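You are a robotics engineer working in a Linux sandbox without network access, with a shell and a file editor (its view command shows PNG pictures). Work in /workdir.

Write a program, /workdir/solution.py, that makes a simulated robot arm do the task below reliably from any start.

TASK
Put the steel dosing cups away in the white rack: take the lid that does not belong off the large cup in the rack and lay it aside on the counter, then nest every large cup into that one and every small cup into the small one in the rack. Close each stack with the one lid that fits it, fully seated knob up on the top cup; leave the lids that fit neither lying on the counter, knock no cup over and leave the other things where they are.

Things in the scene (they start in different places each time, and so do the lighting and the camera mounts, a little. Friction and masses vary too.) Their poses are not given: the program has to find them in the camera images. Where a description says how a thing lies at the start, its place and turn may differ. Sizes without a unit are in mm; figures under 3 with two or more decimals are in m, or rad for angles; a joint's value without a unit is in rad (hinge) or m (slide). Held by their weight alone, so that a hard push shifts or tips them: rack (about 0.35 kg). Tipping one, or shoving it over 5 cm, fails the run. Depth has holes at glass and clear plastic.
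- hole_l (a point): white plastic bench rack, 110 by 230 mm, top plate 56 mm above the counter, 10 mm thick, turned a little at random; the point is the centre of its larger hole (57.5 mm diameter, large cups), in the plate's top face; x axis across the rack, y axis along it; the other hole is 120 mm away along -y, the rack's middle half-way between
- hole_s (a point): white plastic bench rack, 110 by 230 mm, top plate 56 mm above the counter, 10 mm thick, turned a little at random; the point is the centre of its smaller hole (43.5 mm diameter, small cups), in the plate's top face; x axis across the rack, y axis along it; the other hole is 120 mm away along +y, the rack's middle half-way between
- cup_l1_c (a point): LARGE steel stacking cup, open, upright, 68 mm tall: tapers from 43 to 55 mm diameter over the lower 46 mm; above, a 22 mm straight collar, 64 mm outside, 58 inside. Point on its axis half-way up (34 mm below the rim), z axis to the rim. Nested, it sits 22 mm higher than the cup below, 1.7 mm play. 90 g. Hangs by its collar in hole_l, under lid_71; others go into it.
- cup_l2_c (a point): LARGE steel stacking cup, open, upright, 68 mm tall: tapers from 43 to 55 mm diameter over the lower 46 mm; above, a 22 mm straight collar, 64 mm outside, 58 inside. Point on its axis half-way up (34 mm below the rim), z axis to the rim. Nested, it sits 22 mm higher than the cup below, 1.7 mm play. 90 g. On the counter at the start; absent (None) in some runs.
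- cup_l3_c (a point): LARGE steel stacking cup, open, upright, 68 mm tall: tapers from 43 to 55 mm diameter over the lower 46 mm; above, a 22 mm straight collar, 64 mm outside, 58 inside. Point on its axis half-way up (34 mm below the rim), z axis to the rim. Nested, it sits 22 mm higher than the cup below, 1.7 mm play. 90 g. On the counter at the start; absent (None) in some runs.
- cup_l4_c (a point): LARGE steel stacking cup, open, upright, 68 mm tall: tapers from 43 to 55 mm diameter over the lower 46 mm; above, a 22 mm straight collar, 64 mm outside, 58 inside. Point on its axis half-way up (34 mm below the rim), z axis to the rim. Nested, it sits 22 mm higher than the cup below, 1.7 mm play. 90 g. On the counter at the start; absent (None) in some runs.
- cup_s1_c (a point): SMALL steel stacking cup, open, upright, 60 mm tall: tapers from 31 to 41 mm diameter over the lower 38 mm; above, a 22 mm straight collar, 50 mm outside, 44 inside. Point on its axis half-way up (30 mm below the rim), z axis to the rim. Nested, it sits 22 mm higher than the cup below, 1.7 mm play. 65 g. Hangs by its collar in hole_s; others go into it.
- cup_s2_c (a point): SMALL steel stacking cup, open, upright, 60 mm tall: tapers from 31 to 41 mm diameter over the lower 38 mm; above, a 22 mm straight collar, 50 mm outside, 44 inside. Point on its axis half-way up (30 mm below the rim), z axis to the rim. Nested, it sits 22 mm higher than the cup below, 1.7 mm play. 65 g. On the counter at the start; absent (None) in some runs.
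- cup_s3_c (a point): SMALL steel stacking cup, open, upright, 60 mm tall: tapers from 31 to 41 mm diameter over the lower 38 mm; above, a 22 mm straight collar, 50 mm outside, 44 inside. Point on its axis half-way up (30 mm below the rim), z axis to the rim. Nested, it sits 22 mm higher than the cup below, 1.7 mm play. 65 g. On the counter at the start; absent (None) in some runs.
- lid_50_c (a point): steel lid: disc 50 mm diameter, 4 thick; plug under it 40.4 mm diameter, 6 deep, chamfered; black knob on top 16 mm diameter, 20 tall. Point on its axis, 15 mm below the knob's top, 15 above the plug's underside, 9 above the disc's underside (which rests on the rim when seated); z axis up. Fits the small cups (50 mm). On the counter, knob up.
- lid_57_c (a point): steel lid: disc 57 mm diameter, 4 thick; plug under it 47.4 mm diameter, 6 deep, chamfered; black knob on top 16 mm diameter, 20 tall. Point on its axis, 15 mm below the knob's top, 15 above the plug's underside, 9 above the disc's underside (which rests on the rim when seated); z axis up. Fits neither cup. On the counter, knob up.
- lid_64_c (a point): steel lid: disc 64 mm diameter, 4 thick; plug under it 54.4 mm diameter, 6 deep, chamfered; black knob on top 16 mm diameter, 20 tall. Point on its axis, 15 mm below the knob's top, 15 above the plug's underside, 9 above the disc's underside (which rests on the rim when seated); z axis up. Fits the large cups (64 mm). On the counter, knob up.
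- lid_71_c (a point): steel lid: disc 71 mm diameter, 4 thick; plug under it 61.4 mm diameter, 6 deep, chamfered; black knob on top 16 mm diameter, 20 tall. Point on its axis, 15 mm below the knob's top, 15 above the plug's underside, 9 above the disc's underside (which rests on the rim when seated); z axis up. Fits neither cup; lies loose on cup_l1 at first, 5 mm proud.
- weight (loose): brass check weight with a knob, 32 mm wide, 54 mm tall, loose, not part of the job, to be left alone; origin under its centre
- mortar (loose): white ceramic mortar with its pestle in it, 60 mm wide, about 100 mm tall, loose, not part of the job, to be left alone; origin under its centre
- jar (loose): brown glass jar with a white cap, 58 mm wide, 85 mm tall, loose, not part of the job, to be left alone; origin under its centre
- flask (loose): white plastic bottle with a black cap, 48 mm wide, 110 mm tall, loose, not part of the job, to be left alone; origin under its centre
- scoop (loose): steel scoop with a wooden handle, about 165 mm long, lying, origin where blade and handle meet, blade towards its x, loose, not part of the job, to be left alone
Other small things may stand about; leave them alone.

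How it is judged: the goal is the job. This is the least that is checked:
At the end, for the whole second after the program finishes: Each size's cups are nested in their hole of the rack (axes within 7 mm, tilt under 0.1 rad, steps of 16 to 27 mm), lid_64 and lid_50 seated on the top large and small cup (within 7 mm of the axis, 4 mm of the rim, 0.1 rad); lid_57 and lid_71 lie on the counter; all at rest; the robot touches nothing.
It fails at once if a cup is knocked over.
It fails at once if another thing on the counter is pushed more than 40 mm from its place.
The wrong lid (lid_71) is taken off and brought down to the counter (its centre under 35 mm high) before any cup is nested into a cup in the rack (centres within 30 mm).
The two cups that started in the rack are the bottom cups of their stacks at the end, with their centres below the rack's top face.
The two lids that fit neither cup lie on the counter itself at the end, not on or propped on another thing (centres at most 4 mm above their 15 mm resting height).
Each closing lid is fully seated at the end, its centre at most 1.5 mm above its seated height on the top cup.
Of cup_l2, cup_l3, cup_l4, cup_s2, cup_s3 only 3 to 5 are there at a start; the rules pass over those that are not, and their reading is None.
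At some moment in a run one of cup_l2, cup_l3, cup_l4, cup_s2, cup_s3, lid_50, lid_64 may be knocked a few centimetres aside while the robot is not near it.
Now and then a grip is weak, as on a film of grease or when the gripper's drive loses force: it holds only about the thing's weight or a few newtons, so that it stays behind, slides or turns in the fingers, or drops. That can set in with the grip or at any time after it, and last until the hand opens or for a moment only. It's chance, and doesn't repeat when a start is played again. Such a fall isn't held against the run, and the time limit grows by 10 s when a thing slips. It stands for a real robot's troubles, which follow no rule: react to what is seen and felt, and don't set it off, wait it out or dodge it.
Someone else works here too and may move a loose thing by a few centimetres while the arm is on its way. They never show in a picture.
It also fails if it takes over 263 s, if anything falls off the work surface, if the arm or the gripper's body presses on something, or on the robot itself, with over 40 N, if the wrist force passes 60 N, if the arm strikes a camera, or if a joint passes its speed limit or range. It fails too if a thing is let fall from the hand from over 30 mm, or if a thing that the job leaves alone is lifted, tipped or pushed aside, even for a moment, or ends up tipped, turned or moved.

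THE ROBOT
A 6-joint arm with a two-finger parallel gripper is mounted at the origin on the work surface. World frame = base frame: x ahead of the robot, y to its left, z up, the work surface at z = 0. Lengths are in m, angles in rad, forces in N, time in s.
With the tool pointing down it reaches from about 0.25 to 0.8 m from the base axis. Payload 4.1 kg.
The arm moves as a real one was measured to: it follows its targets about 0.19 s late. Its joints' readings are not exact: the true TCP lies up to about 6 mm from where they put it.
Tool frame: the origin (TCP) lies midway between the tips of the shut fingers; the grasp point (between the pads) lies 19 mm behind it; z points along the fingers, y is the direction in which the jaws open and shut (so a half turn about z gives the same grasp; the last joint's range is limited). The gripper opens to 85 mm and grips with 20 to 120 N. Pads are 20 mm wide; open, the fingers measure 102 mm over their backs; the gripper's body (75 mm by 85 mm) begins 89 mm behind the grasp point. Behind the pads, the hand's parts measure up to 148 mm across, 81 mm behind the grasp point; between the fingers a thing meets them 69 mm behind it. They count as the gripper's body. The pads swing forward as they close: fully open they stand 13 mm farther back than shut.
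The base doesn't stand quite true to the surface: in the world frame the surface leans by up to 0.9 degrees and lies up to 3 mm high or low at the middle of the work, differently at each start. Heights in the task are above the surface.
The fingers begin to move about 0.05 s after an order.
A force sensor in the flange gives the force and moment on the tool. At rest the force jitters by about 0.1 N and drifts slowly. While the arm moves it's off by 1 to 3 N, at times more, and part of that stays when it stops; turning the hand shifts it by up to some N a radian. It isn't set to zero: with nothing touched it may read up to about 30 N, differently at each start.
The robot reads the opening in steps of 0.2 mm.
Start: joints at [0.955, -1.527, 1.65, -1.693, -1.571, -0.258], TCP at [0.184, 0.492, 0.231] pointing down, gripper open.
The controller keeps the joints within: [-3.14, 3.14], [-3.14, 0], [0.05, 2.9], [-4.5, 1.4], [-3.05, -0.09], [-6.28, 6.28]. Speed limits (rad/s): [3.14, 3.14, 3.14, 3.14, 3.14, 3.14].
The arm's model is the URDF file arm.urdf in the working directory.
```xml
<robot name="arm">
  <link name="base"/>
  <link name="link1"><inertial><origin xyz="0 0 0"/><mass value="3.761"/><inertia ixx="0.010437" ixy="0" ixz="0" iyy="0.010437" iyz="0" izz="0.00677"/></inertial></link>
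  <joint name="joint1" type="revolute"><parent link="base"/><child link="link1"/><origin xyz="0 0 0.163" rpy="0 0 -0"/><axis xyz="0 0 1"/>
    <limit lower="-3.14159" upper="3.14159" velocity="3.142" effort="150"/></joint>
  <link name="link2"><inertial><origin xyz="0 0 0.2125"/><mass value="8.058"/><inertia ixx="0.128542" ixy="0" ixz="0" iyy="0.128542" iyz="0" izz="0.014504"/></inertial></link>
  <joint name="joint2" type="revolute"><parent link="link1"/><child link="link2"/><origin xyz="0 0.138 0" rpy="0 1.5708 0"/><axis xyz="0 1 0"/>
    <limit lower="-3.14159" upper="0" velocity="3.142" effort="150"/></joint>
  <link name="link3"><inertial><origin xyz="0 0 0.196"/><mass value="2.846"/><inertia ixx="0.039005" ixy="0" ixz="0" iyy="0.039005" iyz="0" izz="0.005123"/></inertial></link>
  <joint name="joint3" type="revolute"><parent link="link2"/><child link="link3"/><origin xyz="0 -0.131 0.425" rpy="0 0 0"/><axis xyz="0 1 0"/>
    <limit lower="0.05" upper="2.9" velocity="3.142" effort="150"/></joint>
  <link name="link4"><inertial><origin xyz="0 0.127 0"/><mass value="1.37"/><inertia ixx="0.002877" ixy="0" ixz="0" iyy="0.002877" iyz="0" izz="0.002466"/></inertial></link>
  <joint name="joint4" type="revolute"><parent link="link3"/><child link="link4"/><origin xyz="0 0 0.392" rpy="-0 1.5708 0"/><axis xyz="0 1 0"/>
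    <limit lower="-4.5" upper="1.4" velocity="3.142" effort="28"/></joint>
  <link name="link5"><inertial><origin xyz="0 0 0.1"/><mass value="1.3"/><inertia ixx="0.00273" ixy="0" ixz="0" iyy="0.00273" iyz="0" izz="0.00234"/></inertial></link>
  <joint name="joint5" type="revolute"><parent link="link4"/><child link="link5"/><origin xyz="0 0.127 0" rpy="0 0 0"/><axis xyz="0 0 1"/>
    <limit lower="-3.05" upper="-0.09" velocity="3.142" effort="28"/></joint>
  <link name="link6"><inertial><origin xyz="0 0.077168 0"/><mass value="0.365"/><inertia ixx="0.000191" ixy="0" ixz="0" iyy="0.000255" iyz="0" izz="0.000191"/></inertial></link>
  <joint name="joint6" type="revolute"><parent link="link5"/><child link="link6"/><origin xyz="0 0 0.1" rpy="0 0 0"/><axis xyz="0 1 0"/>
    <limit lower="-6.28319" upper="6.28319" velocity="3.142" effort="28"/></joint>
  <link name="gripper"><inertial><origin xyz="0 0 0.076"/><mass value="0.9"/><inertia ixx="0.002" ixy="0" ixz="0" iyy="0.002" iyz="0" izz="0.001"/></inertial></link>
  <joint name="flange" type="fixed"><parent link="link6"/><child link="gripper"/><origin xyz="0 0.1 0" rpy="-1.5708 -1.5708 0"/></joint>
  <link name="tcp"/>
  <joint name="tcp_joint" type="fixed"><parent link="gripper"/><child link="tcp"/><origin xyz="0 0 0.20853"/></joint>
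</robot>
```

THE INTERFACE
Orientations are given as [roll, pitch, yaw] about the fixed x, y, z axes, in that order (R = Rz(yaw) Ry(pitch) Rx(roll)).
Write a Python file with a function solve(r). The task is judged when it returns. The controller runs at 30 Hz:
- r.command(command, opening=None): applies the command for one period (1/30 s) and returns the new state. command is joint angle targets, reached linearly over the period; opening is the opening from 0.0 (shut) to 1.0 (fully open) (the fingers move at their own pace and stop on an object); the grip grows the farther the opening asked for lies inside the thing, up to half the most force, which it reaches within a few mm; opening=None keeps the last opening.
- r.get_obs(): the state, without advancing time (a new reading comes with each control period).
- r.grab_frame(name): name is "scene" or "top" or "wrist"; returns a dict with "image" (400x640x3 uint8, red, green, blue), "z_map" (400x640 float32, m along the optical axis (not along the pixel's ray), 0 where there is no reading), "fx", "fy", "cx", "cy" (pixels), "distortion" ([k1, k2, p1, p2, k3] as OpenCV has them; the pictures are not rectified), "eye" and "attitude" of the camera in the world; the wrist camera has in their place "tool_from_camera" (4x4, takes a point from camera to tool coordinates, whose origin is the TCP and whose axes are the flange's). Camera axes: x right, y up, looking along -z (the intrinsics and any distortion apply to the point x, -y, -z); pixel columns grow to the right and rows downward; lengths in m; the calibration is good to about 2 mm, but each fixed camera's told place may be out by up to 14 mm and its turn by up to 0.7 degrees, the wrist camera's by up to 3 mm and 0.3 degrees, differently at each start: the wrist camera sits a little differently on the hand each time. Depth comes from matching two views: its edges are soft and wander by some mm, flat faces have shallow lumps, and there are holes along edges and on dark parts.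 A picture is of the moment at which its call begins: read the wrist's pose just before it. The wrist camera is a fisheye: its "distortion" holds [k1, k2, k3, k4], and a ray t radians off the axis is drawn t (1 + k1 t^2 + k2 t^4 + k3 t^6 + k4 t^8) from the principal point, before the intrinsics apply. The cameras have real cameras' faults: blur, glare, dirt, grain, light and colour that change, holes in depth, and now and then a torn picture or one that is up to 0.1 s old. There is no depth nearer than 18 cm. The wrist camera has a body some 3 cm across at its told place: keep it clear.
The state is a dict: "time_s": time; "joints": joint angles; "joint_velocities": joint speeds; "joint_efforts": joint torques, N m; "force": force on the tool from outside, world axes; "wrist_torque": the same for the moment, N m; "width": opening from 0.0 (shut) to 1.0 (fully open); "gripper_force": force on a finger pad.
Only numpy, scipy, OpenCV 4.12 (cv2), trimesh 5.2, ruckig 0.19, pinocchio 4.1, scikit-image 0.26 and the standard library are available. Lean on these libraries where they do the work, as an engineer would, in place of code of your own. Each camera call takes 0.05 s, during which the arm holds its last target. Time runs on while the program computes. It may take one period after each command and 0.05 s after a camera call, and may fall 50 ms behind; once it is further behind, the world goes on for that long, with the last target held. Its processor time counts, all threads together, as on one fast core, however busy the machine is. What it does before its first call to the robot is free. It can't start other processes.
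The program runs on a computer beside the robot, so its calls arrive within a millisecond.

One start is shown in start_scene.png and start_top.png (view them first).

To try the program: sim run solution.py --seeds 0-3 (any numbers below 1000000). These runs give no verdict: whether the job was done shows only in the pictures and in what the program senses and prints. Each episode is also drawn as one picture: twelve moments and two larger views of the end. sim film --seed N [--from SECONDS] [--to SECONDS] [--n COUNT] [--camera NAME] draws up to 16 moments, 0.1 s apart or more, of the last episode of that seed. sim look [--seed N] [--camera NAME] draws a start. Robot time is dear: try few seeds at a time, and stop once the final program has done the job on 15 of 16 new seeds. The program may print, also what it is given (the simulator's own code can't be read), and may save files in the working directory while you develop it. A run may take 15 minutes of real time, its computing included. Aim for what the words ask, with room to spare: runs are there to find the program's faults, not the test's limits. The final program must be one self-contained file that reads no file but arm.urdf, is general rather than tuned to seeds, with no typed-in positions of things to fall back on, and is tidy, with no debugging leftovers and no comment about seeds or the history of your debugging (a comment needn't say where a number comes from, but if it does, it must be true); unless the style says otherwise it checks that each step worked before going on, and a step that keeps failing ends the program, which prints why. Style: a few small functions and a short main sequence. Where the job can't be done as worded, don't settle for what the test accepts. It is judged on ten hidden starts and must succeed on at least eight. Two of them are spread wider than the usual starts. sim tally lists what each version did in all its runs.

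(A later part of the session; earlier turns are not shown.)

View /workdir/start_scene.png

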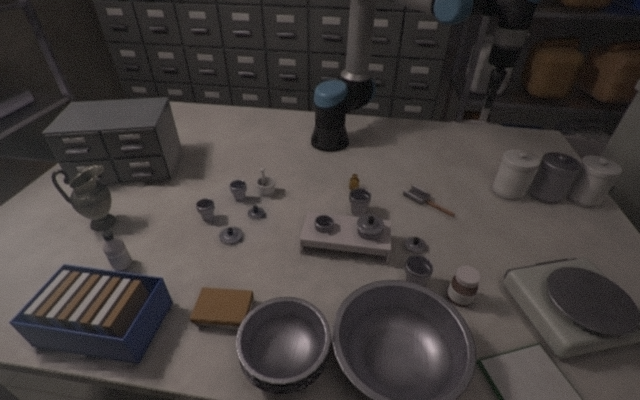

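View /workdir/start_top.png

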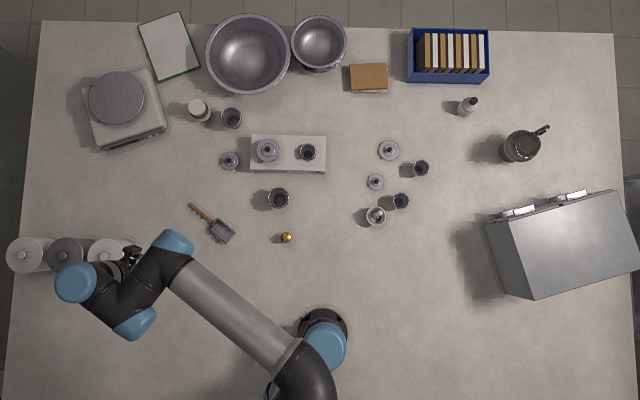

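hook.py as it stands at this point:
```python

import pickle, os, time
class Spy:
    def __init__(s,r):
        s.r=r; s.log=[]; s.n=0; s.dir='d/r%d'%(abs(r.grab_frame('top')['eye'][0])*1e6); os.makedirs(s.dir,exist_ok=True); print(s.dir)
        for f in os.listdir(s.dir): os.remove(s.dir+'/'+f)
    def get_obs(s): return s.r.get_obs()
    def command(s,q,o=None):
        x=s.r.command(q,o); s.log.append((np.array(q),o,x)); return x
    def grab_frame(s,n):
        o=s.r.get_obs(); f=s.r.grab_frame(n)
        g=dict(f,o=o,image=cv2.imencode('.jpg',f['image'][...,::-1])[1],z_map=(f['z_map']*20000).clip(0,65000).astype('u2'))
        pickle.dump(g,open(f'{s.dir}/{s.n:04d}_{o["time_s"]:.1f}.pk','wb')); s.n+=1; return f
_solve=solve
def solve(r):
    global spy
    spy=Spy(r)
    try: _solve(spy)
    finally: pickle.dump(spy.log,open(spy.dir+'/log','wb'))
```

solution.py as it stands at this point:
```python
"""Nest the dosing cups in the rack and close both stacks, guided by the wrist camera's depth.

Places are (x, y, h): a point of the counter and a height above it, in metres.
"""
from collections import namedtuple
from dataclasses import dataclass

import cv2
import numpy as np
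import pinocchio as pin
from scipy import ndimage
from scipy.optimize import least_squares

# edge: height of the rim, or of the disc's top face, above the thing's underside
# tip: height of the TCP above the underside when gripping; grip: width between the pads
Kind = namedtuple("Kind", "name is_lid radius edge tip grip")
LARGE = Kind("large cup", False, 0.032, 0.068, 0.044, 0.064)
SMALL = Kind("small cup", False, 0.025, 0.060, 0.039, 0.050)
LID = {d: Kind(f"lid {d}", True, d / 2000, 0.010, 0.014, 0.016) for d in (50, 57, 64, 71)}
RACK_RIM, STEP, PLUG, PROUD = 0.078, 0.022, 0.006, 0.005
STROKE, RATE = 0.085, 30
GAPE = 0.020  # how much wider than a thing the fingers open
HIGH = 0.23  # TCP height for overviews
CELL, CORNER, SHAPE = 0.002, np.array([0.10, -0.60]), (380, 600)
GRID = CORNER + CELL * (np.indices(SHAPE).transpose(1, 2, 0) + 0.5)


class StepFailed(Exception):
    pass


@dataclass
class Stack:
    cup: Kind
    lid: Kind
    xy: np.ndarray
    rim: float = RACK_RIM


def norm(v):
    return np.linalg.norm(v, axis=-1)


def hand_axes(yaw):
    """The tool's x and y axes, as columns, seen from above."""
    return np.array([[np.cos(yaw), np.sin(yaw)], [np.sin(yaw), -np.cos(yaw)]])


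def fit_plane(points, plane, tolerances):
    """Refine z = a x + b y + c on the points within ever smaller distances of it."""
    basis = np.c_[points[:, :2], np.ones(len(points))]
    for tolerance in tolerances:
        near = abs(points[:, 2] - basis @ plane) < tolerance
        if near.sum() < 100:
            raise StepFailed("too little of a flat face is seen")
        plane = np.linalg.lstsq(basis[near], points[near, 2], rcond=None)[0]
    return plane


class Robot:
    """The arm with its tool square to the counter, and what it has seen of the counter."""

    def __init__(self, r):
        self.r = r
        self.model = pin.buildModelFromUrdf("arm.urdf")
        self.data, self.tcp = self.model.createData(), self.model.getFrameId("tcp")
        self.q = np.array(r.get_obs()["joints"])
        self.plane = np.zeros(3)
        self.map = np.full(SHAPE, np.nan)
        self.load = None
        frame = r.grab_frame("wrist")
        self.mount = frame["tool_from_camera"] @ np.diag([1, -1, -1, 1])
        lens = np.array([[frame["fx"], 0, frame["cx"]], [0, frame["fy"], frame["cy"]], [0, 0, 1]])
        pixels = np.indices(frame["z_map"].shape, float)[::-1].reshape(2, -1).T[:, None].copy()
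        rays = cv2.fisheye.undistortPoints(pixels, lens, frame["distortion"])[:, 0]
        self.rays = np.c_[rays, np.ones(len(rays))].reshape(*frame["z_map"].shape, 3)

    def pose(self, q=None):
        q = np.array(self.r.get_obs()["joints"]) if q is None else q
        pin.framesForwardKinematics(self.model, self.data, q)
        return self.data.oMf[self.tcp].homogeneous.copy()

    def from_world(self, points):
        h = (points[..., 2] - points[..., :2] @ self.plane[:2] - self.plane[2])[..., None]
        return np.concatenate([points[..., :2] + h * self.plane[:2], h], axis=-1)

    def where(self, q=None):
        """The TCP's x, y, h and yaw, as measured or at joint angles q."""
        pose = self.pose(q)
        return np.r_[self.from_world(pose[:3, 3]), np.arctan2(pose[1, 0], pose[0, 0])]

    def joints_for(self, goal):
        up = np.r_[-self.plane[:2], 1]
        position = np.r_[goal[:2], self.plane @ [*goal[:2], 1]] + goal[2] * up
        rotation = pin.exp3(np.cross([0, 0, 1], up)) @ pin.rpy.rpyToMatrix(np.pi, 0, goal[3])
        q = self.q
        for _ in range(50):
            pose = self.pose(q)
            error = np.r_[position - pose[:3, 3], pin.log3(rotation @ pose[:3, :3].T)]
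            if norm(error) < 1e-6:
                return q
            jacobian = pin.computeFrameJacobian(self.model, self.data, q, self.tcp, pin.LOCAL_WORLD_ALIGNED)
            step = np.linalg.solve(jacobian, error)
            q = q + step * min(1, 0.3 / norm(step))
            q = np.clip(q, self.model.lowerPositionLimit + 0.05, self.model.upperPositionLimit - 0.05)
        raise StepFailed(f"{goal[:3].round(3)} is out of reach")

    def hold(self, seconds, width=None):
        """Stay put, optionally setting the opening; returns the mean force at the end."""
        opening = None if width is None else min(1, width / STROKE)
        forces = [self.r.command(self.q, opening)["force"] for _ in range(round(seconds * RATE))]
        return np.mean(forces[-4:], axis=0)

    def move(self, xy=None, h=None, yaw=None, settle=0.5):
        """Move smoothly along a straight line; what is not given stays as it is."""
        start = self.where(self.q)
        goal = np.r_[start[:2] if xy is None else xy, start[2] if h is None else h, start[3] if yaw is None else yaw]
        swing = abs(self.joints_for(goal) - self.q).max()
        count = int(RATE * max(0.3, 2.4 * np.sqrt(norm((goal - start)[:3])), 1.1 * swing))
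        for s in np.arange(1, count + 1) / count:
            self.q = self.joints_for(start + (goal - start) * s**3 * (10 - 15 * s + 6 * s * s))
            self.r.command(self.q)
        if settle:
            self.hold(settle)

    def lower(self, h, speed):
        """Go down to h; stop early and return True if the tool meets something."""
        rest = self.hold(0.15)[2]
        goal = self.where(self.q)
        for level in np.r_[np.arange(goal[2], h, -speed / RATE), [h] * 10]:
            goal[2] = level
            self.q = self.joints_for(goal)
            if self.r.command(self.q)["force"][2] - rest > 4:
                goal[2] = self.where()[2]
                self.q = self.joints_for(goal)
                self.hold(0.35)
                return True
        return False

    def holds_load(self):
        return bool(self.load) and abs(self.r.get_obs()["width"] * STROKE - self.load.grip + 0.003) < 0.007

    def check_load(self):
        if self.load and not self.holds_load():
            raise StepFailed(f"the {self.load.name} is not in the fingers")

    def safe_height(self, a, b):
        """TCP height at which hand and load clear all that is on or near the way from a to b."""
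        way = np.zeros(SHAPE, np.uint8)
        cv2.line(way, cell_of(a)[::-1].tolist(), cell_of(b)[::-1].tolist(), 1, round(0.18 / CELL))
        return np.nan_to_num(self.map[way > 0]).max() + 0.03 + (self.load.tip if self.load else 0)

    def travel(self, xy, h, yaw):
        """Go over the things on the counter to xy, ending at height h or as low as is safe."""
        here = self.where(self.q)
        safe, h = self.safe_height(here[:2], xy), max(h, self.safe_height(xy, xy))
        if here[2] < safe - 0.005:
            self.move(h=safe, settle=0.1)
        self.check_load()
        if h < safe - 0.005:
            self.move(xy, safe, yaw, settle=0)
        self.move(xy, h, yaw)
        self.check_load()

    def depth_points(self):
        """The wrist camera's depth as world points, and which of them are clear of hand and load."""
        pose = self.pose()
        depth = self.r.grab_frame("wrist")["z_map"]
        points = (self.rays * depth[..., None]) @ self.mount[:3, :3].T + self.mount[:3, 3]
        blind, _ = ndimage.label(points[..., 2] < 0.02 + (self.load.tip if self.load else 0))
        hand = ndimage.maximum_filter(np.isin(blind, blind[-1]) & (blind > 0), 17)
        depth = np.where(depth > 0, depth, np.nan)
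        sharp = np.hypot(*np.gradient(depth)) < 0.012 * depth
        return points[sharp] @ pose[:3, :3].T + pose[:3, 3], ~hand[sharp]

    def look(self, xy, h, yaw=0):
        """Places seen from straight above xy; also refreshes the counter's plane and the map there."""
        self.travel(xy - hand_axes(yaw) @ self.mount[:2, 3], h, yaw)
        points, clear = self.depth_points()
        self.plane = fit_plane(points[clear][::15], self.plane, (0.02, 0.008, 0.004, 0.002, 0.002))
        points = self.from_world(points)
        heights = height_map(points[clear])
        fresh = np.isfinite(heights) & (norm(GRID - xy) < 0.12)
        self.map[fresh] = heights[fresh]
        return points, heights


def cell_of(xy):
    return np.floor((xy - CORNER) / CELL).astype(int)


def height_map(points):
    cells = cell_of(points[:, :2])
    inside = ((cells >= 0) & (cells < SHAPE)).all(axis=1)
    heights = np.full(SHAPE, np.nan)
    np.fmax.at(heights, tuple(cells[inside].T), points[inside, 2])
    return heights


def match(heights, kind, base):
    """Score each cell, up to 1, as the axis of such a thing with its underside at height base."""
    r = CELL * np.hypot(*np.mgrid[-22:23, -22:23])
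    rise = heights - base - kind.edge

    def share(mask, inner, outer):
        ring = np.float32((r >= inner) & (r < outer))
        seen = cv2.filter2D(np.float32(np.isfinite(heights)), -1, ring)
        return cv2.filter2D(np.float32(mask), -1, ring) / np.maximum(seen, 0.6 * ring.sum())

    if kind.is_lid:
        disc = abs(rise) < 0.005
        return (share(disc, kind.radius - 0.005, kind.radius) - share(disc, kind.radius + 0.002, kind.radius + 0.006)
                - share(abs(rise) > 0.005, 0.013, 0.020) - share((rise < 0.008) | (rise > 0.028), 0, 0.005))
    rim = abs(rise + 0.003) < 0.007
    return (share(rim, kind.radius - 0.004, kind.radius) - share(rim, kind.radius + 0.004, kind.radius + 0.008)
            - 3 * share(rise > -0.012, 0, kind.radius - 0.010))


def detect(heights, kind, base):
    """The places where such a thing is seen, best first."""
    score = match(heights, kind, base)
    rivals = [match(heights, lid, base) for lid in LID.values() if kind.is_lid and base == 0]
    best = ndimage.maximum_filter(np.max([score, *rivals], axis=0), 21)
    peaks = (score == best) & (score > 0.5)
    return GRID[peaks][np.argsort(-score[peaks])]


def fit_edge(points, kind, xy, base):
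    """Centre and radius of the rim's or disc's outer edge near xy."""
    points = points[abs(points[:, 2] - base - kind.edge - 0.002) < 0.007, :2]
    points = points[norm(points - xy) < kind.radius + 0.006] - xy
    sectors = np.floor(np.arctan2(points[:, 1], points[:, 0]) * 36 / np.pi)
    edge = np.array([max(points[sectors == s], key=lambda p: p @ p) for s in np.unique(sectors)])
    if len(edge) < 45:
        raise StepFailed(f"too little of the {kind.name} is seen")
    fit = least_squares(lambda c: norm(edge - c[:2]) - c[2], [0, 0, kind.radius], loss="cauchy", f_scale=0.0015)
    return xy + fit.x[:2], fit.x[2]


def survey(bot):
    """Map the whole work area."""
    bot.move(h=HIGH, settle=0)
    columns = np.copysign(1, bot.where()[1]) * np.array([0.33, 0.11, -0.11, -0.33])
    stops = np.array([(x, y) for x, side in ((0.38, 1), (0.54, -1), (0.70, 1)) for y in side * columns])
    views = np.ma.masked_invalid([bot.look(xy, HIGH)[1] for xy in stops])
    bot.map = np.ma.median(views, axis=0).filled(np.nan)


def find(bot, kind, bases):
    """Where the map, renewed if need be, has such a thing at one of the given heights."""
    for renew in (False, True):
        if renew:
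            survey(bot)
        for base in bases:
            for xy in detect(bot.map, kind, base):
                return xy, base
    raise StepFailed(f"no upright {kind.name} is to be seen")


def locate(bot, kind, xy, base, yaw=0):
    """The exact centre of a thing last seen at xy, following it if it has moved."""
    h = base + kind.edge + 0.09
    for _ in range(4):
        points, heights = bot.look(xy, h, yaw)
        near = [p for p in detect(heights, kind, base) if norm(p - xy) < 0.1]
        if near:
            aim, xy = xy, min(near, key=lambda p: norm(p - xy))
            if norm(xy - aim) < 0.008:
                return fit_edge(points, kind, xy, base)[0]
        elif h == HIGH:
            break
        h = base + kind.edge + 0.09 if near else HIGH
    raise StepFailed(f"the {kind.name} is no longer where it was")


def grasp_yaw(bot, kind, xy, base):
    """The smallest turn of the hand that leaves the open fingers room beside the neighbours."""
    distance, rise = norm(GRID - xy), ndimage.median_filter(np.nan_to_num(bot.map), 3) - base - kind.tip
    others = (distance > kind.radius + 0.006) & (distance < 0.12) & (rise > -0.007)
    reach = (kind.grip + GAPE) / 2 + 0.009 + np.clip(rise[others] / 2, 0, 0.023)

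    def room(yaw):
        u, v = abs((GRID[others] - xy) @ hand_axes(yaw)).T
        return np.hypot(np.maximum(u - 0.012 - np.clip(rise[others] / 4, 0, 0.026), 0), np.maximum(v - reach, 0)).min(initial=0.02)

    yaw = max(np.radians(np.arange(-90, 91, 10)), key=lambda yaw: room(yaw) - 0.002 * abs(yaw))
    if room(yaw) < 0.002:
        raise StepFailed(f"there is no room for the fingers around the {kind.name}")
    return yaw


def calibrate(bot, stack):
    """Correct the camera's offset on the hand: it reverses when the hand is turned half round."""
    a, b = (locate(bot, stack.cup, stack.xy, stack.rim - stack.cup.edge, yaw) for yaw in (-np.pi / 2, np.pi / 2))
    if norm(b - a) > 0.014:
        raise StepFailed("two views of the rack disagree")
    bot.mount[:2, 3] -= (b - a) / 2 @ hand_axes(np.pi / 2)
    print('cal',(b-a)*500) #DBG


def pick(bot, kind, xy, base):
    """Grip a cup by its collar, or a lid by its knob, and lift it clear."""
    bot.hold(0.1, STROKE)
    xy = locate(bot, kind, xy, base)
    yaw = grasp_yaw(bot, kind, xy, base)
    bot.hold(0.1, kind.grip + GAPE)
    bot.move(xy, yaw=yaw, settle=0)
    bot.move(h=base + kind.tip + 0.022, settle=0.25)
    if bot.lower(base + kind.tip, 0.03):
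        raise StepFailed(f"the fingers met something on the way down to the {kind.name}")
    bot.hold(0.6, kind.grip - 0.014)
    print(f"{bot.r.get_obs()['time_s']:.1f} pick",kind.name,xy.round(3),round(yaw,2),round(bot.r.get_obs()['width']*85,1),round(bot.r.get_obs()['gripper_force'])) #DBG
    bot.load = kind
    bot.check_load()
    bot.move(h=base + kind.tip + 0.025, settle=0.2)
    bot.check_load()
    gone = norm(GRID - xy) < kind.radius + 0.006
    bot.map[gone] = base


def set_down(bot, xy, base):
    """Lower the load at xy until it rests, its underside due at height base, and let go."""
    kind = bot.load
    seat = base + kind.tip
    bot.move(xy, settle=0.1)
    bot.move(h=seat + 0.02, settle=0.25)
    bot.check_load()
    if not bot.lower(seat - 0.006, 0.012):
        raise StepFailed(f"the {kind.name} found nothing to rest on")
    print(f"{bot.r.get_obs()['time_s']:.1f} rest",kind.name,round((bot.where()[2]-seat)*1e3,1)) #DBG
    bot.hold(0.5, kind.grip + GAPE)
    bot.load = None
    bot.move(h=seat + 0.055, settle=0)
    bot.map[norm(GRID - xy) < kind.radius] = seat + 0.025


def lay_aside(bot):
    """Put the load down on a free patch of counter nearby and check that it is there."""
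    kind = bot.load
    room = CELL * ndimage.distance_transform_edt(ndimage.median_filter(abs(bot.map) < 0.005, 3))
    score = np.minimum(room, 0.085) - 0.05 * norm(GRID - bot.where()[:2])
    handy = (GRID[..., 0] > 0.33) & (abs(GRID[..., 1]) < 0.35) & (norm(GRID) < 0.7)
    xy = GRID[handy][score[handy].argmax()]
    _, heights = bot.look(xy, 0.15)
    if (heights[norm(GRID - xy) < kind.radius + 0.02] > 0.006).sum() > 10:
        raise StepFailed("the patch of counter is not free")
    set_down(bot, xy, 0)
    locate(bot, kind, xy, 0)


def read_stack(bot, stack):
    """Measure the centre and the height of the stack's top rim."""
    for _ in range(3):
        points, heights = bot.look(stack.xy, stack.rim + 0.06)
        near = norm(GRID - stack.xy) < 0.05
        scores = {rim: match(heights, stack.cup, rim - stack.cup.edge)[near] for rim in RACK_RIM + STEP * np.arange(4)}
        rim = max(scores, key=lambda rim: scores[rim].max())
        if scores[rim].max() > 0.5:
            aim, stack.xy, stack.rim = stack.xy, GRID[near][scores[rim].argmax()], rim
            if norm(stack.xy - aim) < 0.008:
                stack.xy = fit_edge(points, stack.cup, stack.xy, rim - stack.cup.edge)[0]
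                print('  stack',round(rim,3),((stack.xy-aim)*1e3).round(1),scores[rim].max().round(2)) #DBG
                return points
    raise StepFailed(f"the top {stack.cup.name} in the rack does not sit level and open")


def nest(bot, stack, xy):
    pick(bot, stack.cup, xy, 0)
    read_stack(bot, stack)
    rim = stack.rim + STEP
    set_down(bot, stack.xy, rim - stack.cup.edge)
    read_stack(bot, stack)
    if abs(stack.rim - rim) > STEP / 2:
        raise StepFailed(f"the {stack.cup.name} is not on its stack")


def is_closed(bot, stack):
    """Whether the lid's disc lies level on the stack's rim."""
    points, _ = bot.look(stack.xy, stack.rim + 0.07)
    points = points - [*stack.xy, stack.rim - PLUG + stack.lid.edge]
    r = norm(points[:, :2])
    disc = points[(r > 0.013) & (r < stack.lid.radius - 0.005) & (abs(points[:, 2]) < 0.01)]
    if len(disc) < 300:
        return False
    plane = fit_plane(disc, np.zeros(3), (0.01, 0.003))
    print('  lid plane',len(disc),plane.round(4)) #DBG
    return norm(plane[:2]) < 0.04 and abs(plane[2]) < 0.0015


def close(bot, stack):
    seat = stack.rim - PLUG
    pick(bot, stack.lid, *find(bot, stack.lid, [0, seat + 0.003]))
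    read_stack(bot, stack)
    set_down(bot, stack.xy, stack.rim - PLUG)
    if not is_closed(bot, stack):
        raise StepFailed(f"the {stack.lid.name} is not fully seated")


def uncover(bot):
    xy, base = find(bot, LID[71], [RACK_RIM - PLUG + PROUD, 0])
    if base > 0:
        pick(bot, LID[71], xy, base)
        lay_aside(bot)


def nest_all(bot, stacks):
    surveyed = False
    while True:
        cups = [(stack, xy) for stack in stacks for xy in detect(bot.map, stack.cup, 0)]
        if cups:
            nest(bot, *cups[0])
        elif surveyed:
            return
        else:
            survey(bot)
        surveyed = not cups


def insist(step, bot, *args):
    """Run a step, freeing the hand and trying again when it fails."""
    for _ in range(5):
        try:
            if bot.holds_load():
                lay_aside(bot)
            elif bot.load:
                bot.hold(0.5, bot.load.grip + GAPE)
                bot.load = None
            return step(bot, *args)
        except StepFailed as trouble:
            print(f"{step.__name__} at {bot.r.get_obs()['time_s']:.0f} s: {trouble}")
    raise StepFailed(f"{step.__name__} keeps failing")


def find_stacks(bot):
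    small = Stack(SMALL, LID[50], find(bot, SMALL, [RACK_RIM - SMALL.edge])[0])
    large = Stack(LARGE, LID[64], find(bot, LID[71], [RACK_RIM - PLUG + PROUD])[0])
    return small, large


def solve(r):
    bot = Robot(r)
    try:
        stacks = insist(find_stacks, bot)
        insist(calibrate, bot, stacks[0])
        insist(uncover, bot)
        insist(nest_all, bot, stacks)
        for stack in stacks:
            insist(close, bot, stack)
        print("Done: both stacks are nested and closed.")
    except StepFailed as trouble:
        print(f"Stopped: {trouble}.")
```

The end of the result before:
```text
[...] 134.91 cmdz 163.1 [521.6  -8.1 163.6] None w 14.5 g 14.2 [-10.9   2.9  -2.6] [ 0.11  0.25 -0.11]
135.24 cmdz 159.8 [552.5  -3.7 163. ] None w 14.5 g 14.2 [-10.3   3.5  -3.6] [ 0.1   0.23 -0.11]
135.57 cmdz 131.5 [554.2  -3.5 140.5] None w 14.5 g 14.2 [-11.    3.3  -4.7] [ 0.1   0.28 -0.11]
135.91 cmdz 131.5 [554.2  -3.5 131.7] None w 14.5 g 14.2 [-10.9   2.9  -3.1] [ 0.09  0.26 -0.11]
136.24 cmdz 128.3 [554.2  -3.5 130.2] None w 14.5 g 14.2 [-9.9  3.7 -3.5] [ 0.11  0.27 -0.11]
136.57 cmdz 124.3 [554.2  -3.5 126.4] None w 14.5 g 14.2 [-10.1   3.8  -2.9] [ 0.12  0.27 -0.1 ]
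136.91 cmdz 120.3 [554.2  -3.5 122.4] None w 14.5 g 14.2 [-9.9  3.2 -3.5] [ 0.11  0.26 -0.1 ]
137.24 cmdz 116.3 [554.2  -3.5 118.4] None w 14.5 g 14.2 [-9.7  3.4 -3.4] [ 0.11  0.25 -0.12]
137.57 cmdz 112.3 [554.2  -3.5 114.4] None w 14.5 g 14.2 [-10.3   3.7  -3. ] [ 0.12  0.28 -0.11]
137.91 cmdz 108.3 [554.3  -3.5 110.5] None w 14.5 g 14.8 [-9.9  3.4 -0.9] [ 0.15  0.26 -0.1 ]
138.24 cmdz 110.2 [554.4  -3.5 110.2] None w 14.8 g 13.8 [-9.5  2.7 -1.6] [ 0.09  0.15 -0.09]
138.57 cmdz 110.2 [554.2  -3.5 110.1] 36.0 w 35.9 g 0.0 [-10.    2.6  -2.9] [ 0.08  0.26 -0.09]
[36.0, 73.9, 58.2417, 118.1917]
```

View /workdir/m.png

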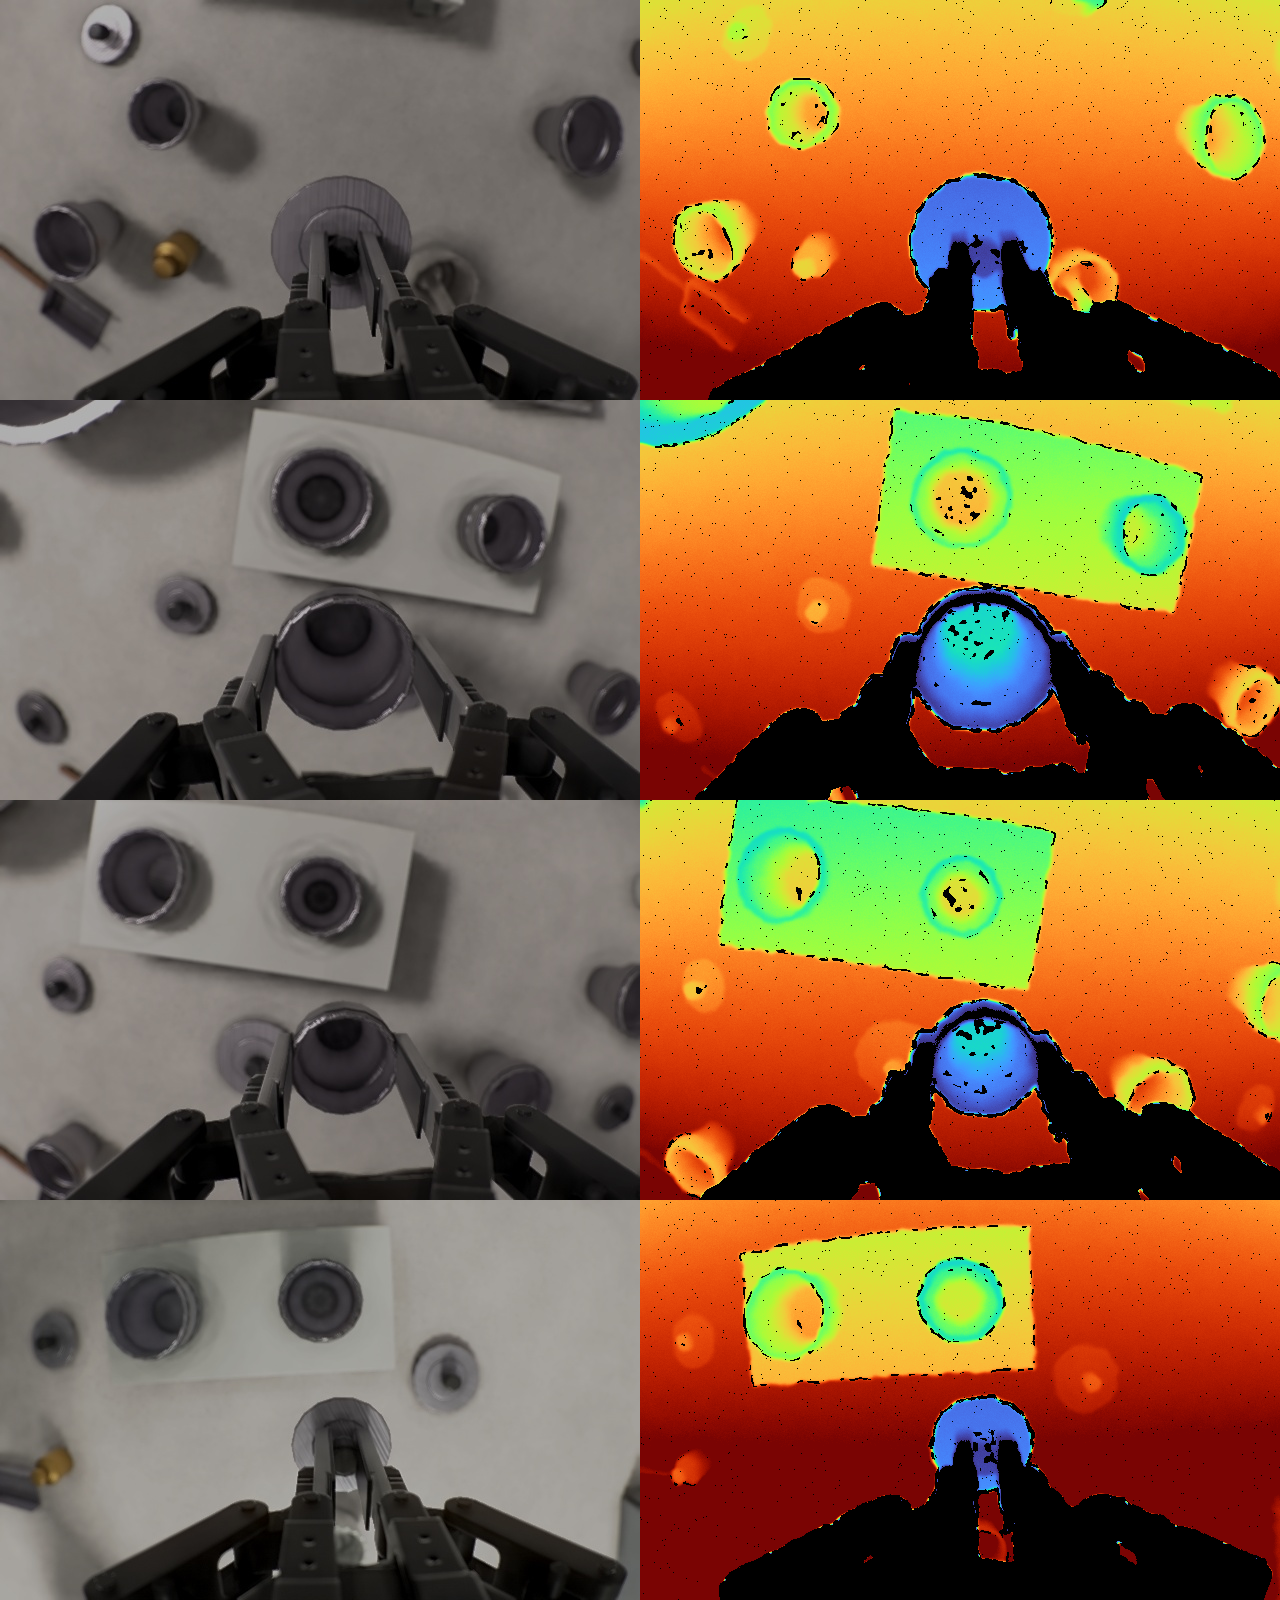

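```bash
cd /workdir; python3 - <<'E'
import glob,os,numpy as np
fs=sorted(glob.glob('d/r228942/*.pk')); t=np.array([float(f.split('_')[-1][:-3]) for f in fs]); m=np.array([os.path.getmtime(f) for f in fs])
print(len(fs),np.polyfit(np.diff(t),np.diff(m),1))
s=open('solution.py').read()
def sub(a,b,new):
    global s
    i=s.index(a); j=s.index(b,i) if b else len(s); s=s[:i]+new+s[j:]
def rep(a,b):
    global s
    assert a in s,a; s=s.replace(a,b)
rep("        self.load = None\n        frame","        self.seen = []  # (kind, xy, height of the underside) of things that may have to be picked up\n        self.load = self.load_view = None\n        frame")
rep("""            self.r.command(self.q)
        if settle:
            self.hold(settle)
""","""            self.r.command(self.q)
            self.check_load()
        if settle:
            self.hold(settle)
            self.check_load()
""")
rep("""            self.move(h=safe, settle=0.1)
        self.check_load()
""","""            self.move(h=safe, settle=0.1)
""")
rep("""        self.move(xy, h, yaw)
        self.check_load()
""","""        self.move(xy, h, yaw)
""")
sub("    def depth_points","def cell_of",'''    def snapshot(self):
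        """The wrist camera's depth picture, NaN at holes and smeared edges, and its points in the tool frame."""
        depth = self.r.grab_frame("wrist")["z_map"]
        points = (self.rays * depth[..., None]) @ self.mount[:3, :3].T + self.mount[:3, 3]
        depth = np.where(depth > 0, depth, np.nan)
        return np.where(np.hypot(*np.gradient(depth)) < 0.012 * depth, depth, np.nan), points

    def grip(self, kind):
        """Close on a thing and note how it sits in the fingers."""
        self.hold(0.45, kind.grip - 0.014)
        depth, points = self.snapshot()
        own = (norm(points[..., :2]) < kind.radius - 0.003) & (points[..., 2] < kind.tip + 0.003)
        self.load, self.load_view = kind, np.where(own, depth, np.nan)

    def grips_firmly(self):
        return self.r.get_obs()["gripper_force"] > 30

    def load_shift(self):
        """How far the load's surface, in the latest look, had moved since it was gripped."""
        return np.nanpercentile(abs(self.view - self.load_view), 80)

    def release(self):
        self.hold(0.4, self.load.grip + GAPE)
        self.load = None

    def look(self, xy, h, yaw=0):
        """Places and heights seen from straight above xy; also refreshes the counter's plane and the map there."""
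        self.travel(xy - hand_axes(yaw) @ self.mount[:2, 3], h, yaw)
        pose = self.pose()
        self.view, points = self.snapshot()
        blind, _ = ndimage.label(points[..., 2] < 0.02 + (self.load.tip if self.load else 0))
        hand = ndimage.maximum_filter(np.isin(blind, blind[-1]) & (blind > 0), 17)
        points = points[np.isfinite(self.view) & ~hand] @ pose[:3, :3].T + pose[:3, 3]
        self.plane = fit_plane(points[::15], self.plane, (0.02, 0.008, 0.004, 0.002, 0.002))
        points = self.from_world(points)
        heights = height_map(points)
        fresh = np.isfinite(heights) & (norm(GRID - xy) < 0.12)
        self.map[fresh] = heights[fresh]
        return points, heights


''')
rep("self.load = self.load_view = None","self.load = self.load_view = self.view = None")
sub("    bot.map = np.ma.median","def locate",'''    bot.map = np.ma.median(views, axis=0).filled(np.nan)
    bot.seen = [(kind, xy, 0) for kind in (SMALL, LARGE, *LID.values()) for xy in detect(bot.map, kind, 0, 0.4)]
    print(f"{bot.r.get_obs()['time_s']:.1f} survey",[(k.name,*xy.round(2).tolist()) for k,xy,_ in bot.seen]) #DBG


def recall(bot, kind):
    """Take a sighting of such a thing off the list; returns its (xy, base), or None."""
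    for i, sighting in enumerate(bot.seen):
        if sighting[0] == kind:
            return bot.seen.pop(i)[1:]


def find_lid(bot, kind):
    """A lid's (xy, base); if it has gone astray, search the counter and the rack."""
    if place := recall(bot, kind):
        return place
    survey(bot)
    bot.seen += [(kind, xy, base) for base in (PLATE, *(RIMS - PLUG / 2)) for xy in detect(bot.map, kind, base)]
    if place := recall(bot, kind):
        return place
    raise StepFailed(f"{kind.name} is nowhere to be seen knob up")


''')
rep("def detect(heights, kind, base):","def detect(heights, kind, base, least=0.55):")
rep("(score > 0.5)","(score > least)")
rep("if kind.is_lid and base == 0]","if kind.is_lid and base == 0 and lid != kind]")
rep("RACK_RIM, STEP, PLUG, PROUD = 0.078, 0.022, 0.006, 0.005","PLATE, STEP, PLUG, PROUD = 0.056, 0.022, 0.006, 0.005\nRIMS = PLATE + STEP * np.arange(1, 5)  # top rim of a stack of one to four cups")
rep("RACK_RIM + STEP * np.arange(4)","RIMS"); s=s.replace("RACK_RIM","RIMS[0]")
sub("def pick(","def lay_aside",'''def pick(bot, kind, xy, base):
    """Grip a cup by its collar, or a lid by its knob, and lift it clear; a grip that feels weak is taken anew."""
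    bot.hold(0.1, STROKE)
    xy = locate(bot, kind, xy, base)
    yaw = grasp_yaw(bot, kind, xy, base)
    bot.hold(0.1, kind.grip + GAPE)
    bot.move(xy, yaw=yaw, settle=0)
    bot.move(h=base + kind.tip + APPROACH, settle=0.25)
    for _ in range(3):
        if bot.lower(base + kind.tip, 0.03):
            raise StepFailed(f"the fingers met something on the way down to the {kind.name}")
        bot.grip(kind)
        print(f"{bot.r.get_obs()['time_s']:.1f} pick",kind.name,xy.round(3),round(yaw,2),round(bot.r.get_obs()['width']*85,1),round(bot.r.get_obs()['gripper_force'])) #DBG
        bot.check_load()
        if bot.grips_firmly():
            bot.move(h=base + kind.tip + 0.012, settle=0.25)
            if bot.grips_firmly():
                bot.map[norm(GRID - xy) < kind.radius + 0.006] = base
                return
            bot.lower(base + kind.tip, 0.012)
        print(f"The grip on the {kind.name} is weak.")
        bot.release()
    raise StepFailed(f"no firm grip on the {kind.name}")


def set_down(bot, xy, base):
    """Lower the load at xy until it rests, its underside due at height base, and let go."""
    kind = bot.load
    seat = base + kind.tip
    bot.move(xy, settle=0.1)
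    bot.move(h=seat + APPROACH, settle=0.25)
    felt = bot.lower(seat - 0.004, 0.014)
    print(f"{bot.r.get_obs()['time_s']:.1f} rest",kind.name,felt,round((bot.where()[2]-seat)*1e3,1),round(bot.r.get_obs()['gripper_force'])) #DBG
    bot.release()
    bot.move(h=seat + 0.055, settle=0)
    bot.map[norm(GRID - xy) < kind.radius] = seat + 0.025


''')
rep("    locate(bot, kind, xy, 0)\n","    bot.seen.insert(0, (kind, locate(bot, kind, xy, 0), 0))\n")
rep("                return points\n","                return\n")
rep("HIGH = 0.23","APPROACH = 0.025  # the last stretch of a descent, made slowly and by feel\nHIGH = 0.23")
sub("def nest(","def is_closed",'''def put_on(bot, stack, depth):
    """Set the load on a stack, where its underside goes this deep below the top rim."""
    read_stack(bot, stack)
    print('  shift',round(bot.load_shift()*1e3,1)) #DBG
    if not bot.load_shift() < 0.003:
        raise StepFailed(f"the {bot.load.name} has shifted in the fingers")
    set_down(bot, stack.xy, stack.rim - depth)


def nest(bot, stack, place):
    pick(bot, stack.cup, *place)
    put_on(bot, stack, stack.cup.edge - STEP)
    before = stack.rim
    read_stack(bot, stack)
    if stack.rim <= before:
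        raise StepFailed(f"the {stack.cup.name} is not on its stack")


''')
sub("def close(","",'''def close(bot, stack):
    pick(bot, stack.lid, *find_lid(bot, stack.lid))
    put_on(bot, stack, PLUG)
    if not is_closed(bot, stack):
        bot.seen.insert(0, (stack.lid, stack.xy, stack.rim - PLUG / 2))
        raise StepFailed(f"the {stack.lid.name} is not fully seated")


def uncover(bot):
    xy, base = find_lid(bot, LID[71])
    if base > 0:
        pick(bot, LID[71], xy, base)
        lay_aside(bot)
    else:
        locate(bot, LID[71], xy, 0)


def nest_all(bot, stacks):
    """Nest cups until a fresh survey shows none left on the counter."""
    for _ in range(4):
        for stack in stacks:
            while place := recall(bot, stack.cup):
                nest(bot, stack, place)
        survey(bot)
        if all(kind.is_lid for kind, _, _ in bot.seen):
            return
    raise StepFailed("cups remain on the counter")


def free_hand(bot):
    """Put down what is still held, or note where it left the fingers."""
    if bot.holds_load():
        lay_aside(bot)
    elif bot.load:
        bot.seen.insert(0, (bot.load, bot.where()[:2], 0))
        bot.release()
        bot.move(h=HIGH, settle=0)


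def insist(step, bot, *args):
    """Run a step, freeing the hand and trying again when it fails."""
    for _ in range(6):
        try:
            free_hand(bot)
            return step(bot, *args)
        except StepFailed as trouble:
            print(f"{step.__name__} at {bot.r.get_obs()['time_s']:.0f} s: {trouble}")
    raise StepFailed(f"{step.__name__} keeps failing")


def find_stacks(bot):
    survey(bot)
    perch = RIMS[0] - PLUG + PROUD
    small, large = detect(bot.map, SMALL, RIMS[0] - SMALL.edge), detect(bot.map, LID[71], perch)
    if not (len(small) and len(large)):
        raise StepFailed("the rack's cups are not to be seen")
    bot.seen.insert(0, (LID[71], large[0], perch))
    return Stack(SMALL, LID[50], small[0]), Stack(LARGE, LID[64], large[0])


def solve(r):
    bot = Robot(r)
    try:
        stacks = insist(find_stacks, bot)
        insist(calibrate, bot, stacks[0])
        insist(uncover, bot)
        insist(nest_all, bot, stacks)
        for stack in stacks:
            insist(close, bot, stack)
        print("Done: both stacks are nested and closed.")
    except StepFailed as trouble:
        print(f"Stopped: {trouble}.")
''')
open('solution.py','w').write(s)
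h=open('hook.py').read()
h=h.replace("s.log.append((np.array(q),o,x)); return x","""s.log.append((np.array(q),o,x))
        if o is not None: s.o=o
        w=len(s.log)>1 and getattr(s,'o',1)<x['width']-.03 and x['gripper_force']<30<=s.log[-2][2]['gripper_force']
        if w: print('   !! weak at %.1f'%x['time_s'])
        return x""")
open('hook.py','w').write(h)
E
cat solution.py hook.py > dev.py; time sim run dev.py --seeds 10-13
```

```text
61 [ 3.6026852  -0.45713374]
seed 10: ran (159.44 s, 4.84 s of it while the program computed)
  peaks (forces smoothed over 0.04 s; joint_speed as a share of its limit): {'wrist_N': 24.03, 'joint_speed': 0.61}; upsets: ['cup_s2 knocked at 15.7 s']
  printed:
    d/r279042
    20.9 survey [('small cup', 0.58, 0.17), ('large cup', 0.56, 0.37), ('large cup', 0.35, 0.29), ('large cup', 0.54, -0.3), ('lid 50', 0.53, -0.47), ('lid 57', 0.44, 0.03), ('lid 64', 0.41, -0.3)]
    cal [-2.23712558 -3.00127539]
    33.6 pick lid 71 [ 0.58  -0.009] 0.0 10.6 61
    40.2 rest lid 71 True 1.3 62
    48.1 pick small cup [0.582 0.164] 0.0 46.0 62
      stack 0.078 [ 1.4 -3.3] 0.89
      shift 1.7
    55.4 rest small cup True 1.0 62
      stack 0.1 [-0.3 -0.2] 0.95
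    63.6 pick large cup [0.559 0.37 ] 0.0 61.0 65
      stack 0.078 [ 2.7 -2.6] 0.9
      shift 1.7
    71.0 rest large cup True 1.2 65
      stack 0.1 [ 0.4 -0.2] 0.87
    79.0 pick large cup [0.355 0.291] 0.0 61.2 61
      stack 0.1 [ 0.1 -0. ] 0.91
      shift 1.7
    86.5 rest large cup True 1.4 65
      stack 0.122 [ 0.1 -0. ] 0.88
    94.3 pick large cup [ 0.544 -0.299] 0.0 60.2 65
      stack 0.122 [0.4 0. ] 0.95
      shift 1.6
    101.8 rest large cup True 1.2 65
      stack 0.144 [0.2 0.2] 0.95
    125.5 survey [('lid 50', 0.53, -0.47), ('lid 57', 0.44, 0.02), ('lid 64', 0.41, -0.31), ('lid 71', 0.68, 0.12)]
    132.6 pick lid 50 [ 0.527 -0.473] 0.0 10.6 61
      stack 0.1 [0.3 0.1] 0.95
      shift 1.4
    139.9 rest lid 50 True 0.1 61
      lid plane 1908 [-0.0037 -0.0034  0.0002]
    148.5 pick lid 64 [ 0.409 -0.308] 0.0 10.6 61
      stack 0.144 [-0.1 -0. ] 0.91
      shift 1.2
    155.9 rest lid 64 True 0.2 61
      lid plane 4653 [-0.0012 -0.0004  0.0002]
    Done: both stacks are nested and closed.
seed 11: ran (145.55 s, 4.27 s of it while the program computed)
  peaks (forces smoothed over 0.04 s; joint_speed as a share of its limit): {'wrist_N': 18.18, 'joint_speed': 0.54}; upsets: ['lid_50 knocked at 22.5 s']
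  printed:
    d/r219249
    20.9 survey [('small cup', 0.5, 0.13), ('small cup', 0.45, -0.0), ('large cup', 0.48, -0.32), ('lid 50', 0.64, -0.25), ('lid 57', 0.38, -0.25), ('lid 64', 0.4, 0.33)]
    cal [ 1.98581595 -3.75247692]
    34.1 pick lid 71 [0.608 0.009] 0.0 10.1 62
    40.7 rest lid 71 True 1.3 62
    48.5 pick small cup [0.503 0.134] 0.0 46.5 61
       !! weak at 49.8
      stack 0.078 [4.2 3. ] 0.96
      shift 2.3
    55.6 rest small cup True 3.3 69
      stack 0.1 [0.5 0.1] 0.86
       !! weak at 63.4
    63.5 pick small cup [0.459 0.002] 1.05 49.7 3
    The grip on the small cup is weak.
    64.9 pick small cup [0.459 0.002] 1.05 46.0 60
      stack 0.1 [ 0.  -0.4] 0.89
      shift 1.9
    71.9 rest small cup True 1.0 62
      stack 0.122 [0.2 0.7] 0.88
    79.6 pick large cup [ 0.486 -0.323] 0.0 60.7 63
      stack 0.078 [2.9 2.4] 0.92
      shift 1.6
    87.6 rest large cup True 1.5 65
      stack 0.1 [0.  0.5] 0.91
    112.1 survey [('lid 50', 0.69, -0.24), ('lid 57', 0.39, -0.25), ('lid 64', 0.4, 0.33), ('lid 71', 0.64, 0.15)]
    118.7 pick lid 50 [ 0.692 -0.235] 0.0 10.3 62
      stack 0.122 [-0.  -0.2] 0.84
      shift 1.3
    125.9 rest lid 50 True -0.2 62
      lid plane 1893 [-0.0017  0.0011 -0.0006]
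    134.6 pick lid 64 [0.4  0.33] 0.0 10.3 62
      stack 0.1 [0.1 0.1] 0.9
      shift 1.2
    142.1 rest lid 64 True -0.0 62
      lid plane 4603 [ 0.0005  0.0005 -0.0003]
    Done: both stacks are nested and closed.
seed 12: ran (196.66 s, 5.89 s of it while the program computed)
  peaks (forces smoothed over 0.04 s; joint_speed as a share of its limit): {'wrist_N': 19.7, 'joint_speed': 0.53}; upsets: ['cup_l4 knocked at 14.6 s']
  printed:
    d/r225932
    20.8 survey [('small cup', 0.52, -0.42), ('small cup', 0.45, -0.23), ('large cup', 0.37, 0.44), ('large cup', 0.46, 0.28), ('lid 50', 0.38, -0.35), ('lid 57', 0.63, 0.29), ('lid 64', 0.45, -0.01)]
    cal [-0.6394381  -0.68011372]
    33.9 pick lid 71 [ 0.627 -0.037] 0.0 10.1 62
    40.5 rest lid 71 True 1.1 62
    49.6 pick small cup [ 0.515 -0.425] 0.0 46.0 62
      stack 0.078 [ 1.2 -1.1] 0.9
      shift 1.8
    57.2 rest small cup True 1.0 62
      stack 0.1 [-0.2 -0.6] 0.9
    64.7 pick small cup [ 0.452 -0.235] 0.0 46.0 61
      stack 0.1 [0.3 0.2] 0.89
      shift 2.0
    71.6 rest small cup True 1.1 62
      stack 0.122 [ 0.3 -0.2] 0.93
    80.0 pick large cup [0.37 0.44] 0.0 60.2 63
      stack 0.078 [ 0.1 -0.7] 0.88
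      shift 1.6
    87.6 rest large cup True 1.3 65
      stack 0.1 [ 1.1 -0.2] 0.87
    95.6 pick large cup [0.457 0.276] 0.0 60.5 63
      stack 0.1 [-0.1 -0.1] 0.82
      shift 1.7
    103.0 rest large cup True 1.5 65
      stack 0.122 [0.4 0. ] 0.9
    126.9 survey [('large cup', 0.58, 0.06), ('lid 50', 0.38, -0.35), ('lid 57', 0.63, 0.29), ('lid 64', 0.45, -0.01), ('lid 71', 0.69, 0.11)]
    133.0 pick large cup [0.575 0.064] -1.05 59.7 64
      stack 0.122 [ 0.1 -0.3] 0.85
      shift 1.6
    140.5 rest large cup True 1.4 65
      stack 0.144 [0.2 0.3] 0.87
    163.9 survey [('lid 50', 0.38, -0.35), ('lid 57', 0.63, 0.29), ('lid 64', 0.45, -0.01), ('lid 71', 0.69, 0.11)]
    170.7 pick lid 50 [ 0.376 -0.352] 0.0 10.1 62
      stack 0.122 [0.  0.2] 0.94
      shift 1.3
    177.9 rest lid 50 True 0.2 62
      lid plane 1831 [ 0.0036 -0.0002  0.    ]
    186.2 pick lid 64 [ 0.449 -0.007] 0.0 10.1 62
      stack 0.144 [ 0.1 -0. ] 0.83
      shift 1.2
    193.1 rest lid 64 True 0.4 61
      lid plane 4702 [-0.0042 -0.      0.0002]
    Done: both stacks are nested and closed.
seed 13: ran (175.57 s, 5.48 s of it while the program computed)
  peaks (forces smoothed over 0.04 s; joint_speed as a share of its limit): {'wrist_N': 25.86, 'joint_speed': 0.54}; upsets: ['cup_l2 was moved 32 mm at 5.5 s', 'cup_l2 knocked at 46.8 s']
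  printed:
    d/r273500
    20.9 survey [('small cup', 0.55, 0.22), ('small cup', 0.42, 0.05), ('lid 50', 0.52, 0.05), ('lid 57', 0.45, 0.23), ('lid 64', 0.47, 0.33)]
    cal [ 2.51338991 -0.67559137]
    34.2 pick lid 71 [0.704 0.082] 0.0 10.1 62
    41.1 rest lid 71 True 1.1 62
    50.2 pick small cup [0.553 0.219] -1.22 46.2 61
      stack 0.078 [-0.7  2. ] 0.88
      shift 1.6
    58.0 rest small cup True 1.2 62
      stack 0.1 [1.2 0.5] 0.93
    65.7 pick small cup [0.423 0.051] -0.35 46.0 60
      stack 0.1 [ 0.2 -0.1] 0.93
      shift 2.0
    72.9 rest small cup True 1.2 62
      stack 0.122 [0.  0.2] 0.88
    96.8 survey [('small cup', 0.7, 0.08), ('large cup', 0.4, -0.19), ('lid 50', 0.52, 0.05), ('lid 57', 0.45, 0.24), ('lid 64', 0.47, 0.33), ('lid 71', 0.64, 0.29)]
    nest_all at 100 s: the small cup is no longer where it was
    106.2 pick large cup [ 0.397 -0.189] 1.22 61.0 60
      stack 0.078 [1.2 3.3] 0.85
      shift 1.6
    114.8 rest large cup True 1.6 65
      stack 0.1 [0.5 0.4] 0.92
    139.4 survey [('lid 50', 0.52, 0.05), ('lid 57', 0.45, 0.24), ('lid 64', 0.47, 0.33), ('lid 71', 0.64, 0.29)]
    145.8 pick lid 50 [0.516 0.049] 0.0 10.3 62
       !! weak at 146.0
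    The grip on the lid 50 is weak.
    149.2 pick lid 50 [0.516 0.049] 0.0 10.3 62
      stack 0.122 [-0.1 -0.1] 0.92
      shift 1.3
    156.2 rest lid 50 True 0.5 62
      lid plane 1925 [-0.0077  0.0048  0.0004]
    164.8 pick lid 64 [0.467 0.327] 0.0 10.3 62
      stack 0.1 [0.2 0.2] 0.95
      shift 1.2
    172.1 rest lid 64 True 0.4 62
      lid plane 4602 [-0.0002  0.0033  0.0004]
    Done: both stacks are nested and closed.
seed 10 drawn, picture: /workdir/pics/film_12_10.png
seed 11 drawn, picture: /workdir/pics/film_12_11.png
seed 12 drawn, picture: /workdir/pics/film_12_12.png
seed 13 drawn, picture: /workdir/pics/film_12_13.png
4 run

real	11m53.140s
user	0m0.036s
sys	0m0.000s
```

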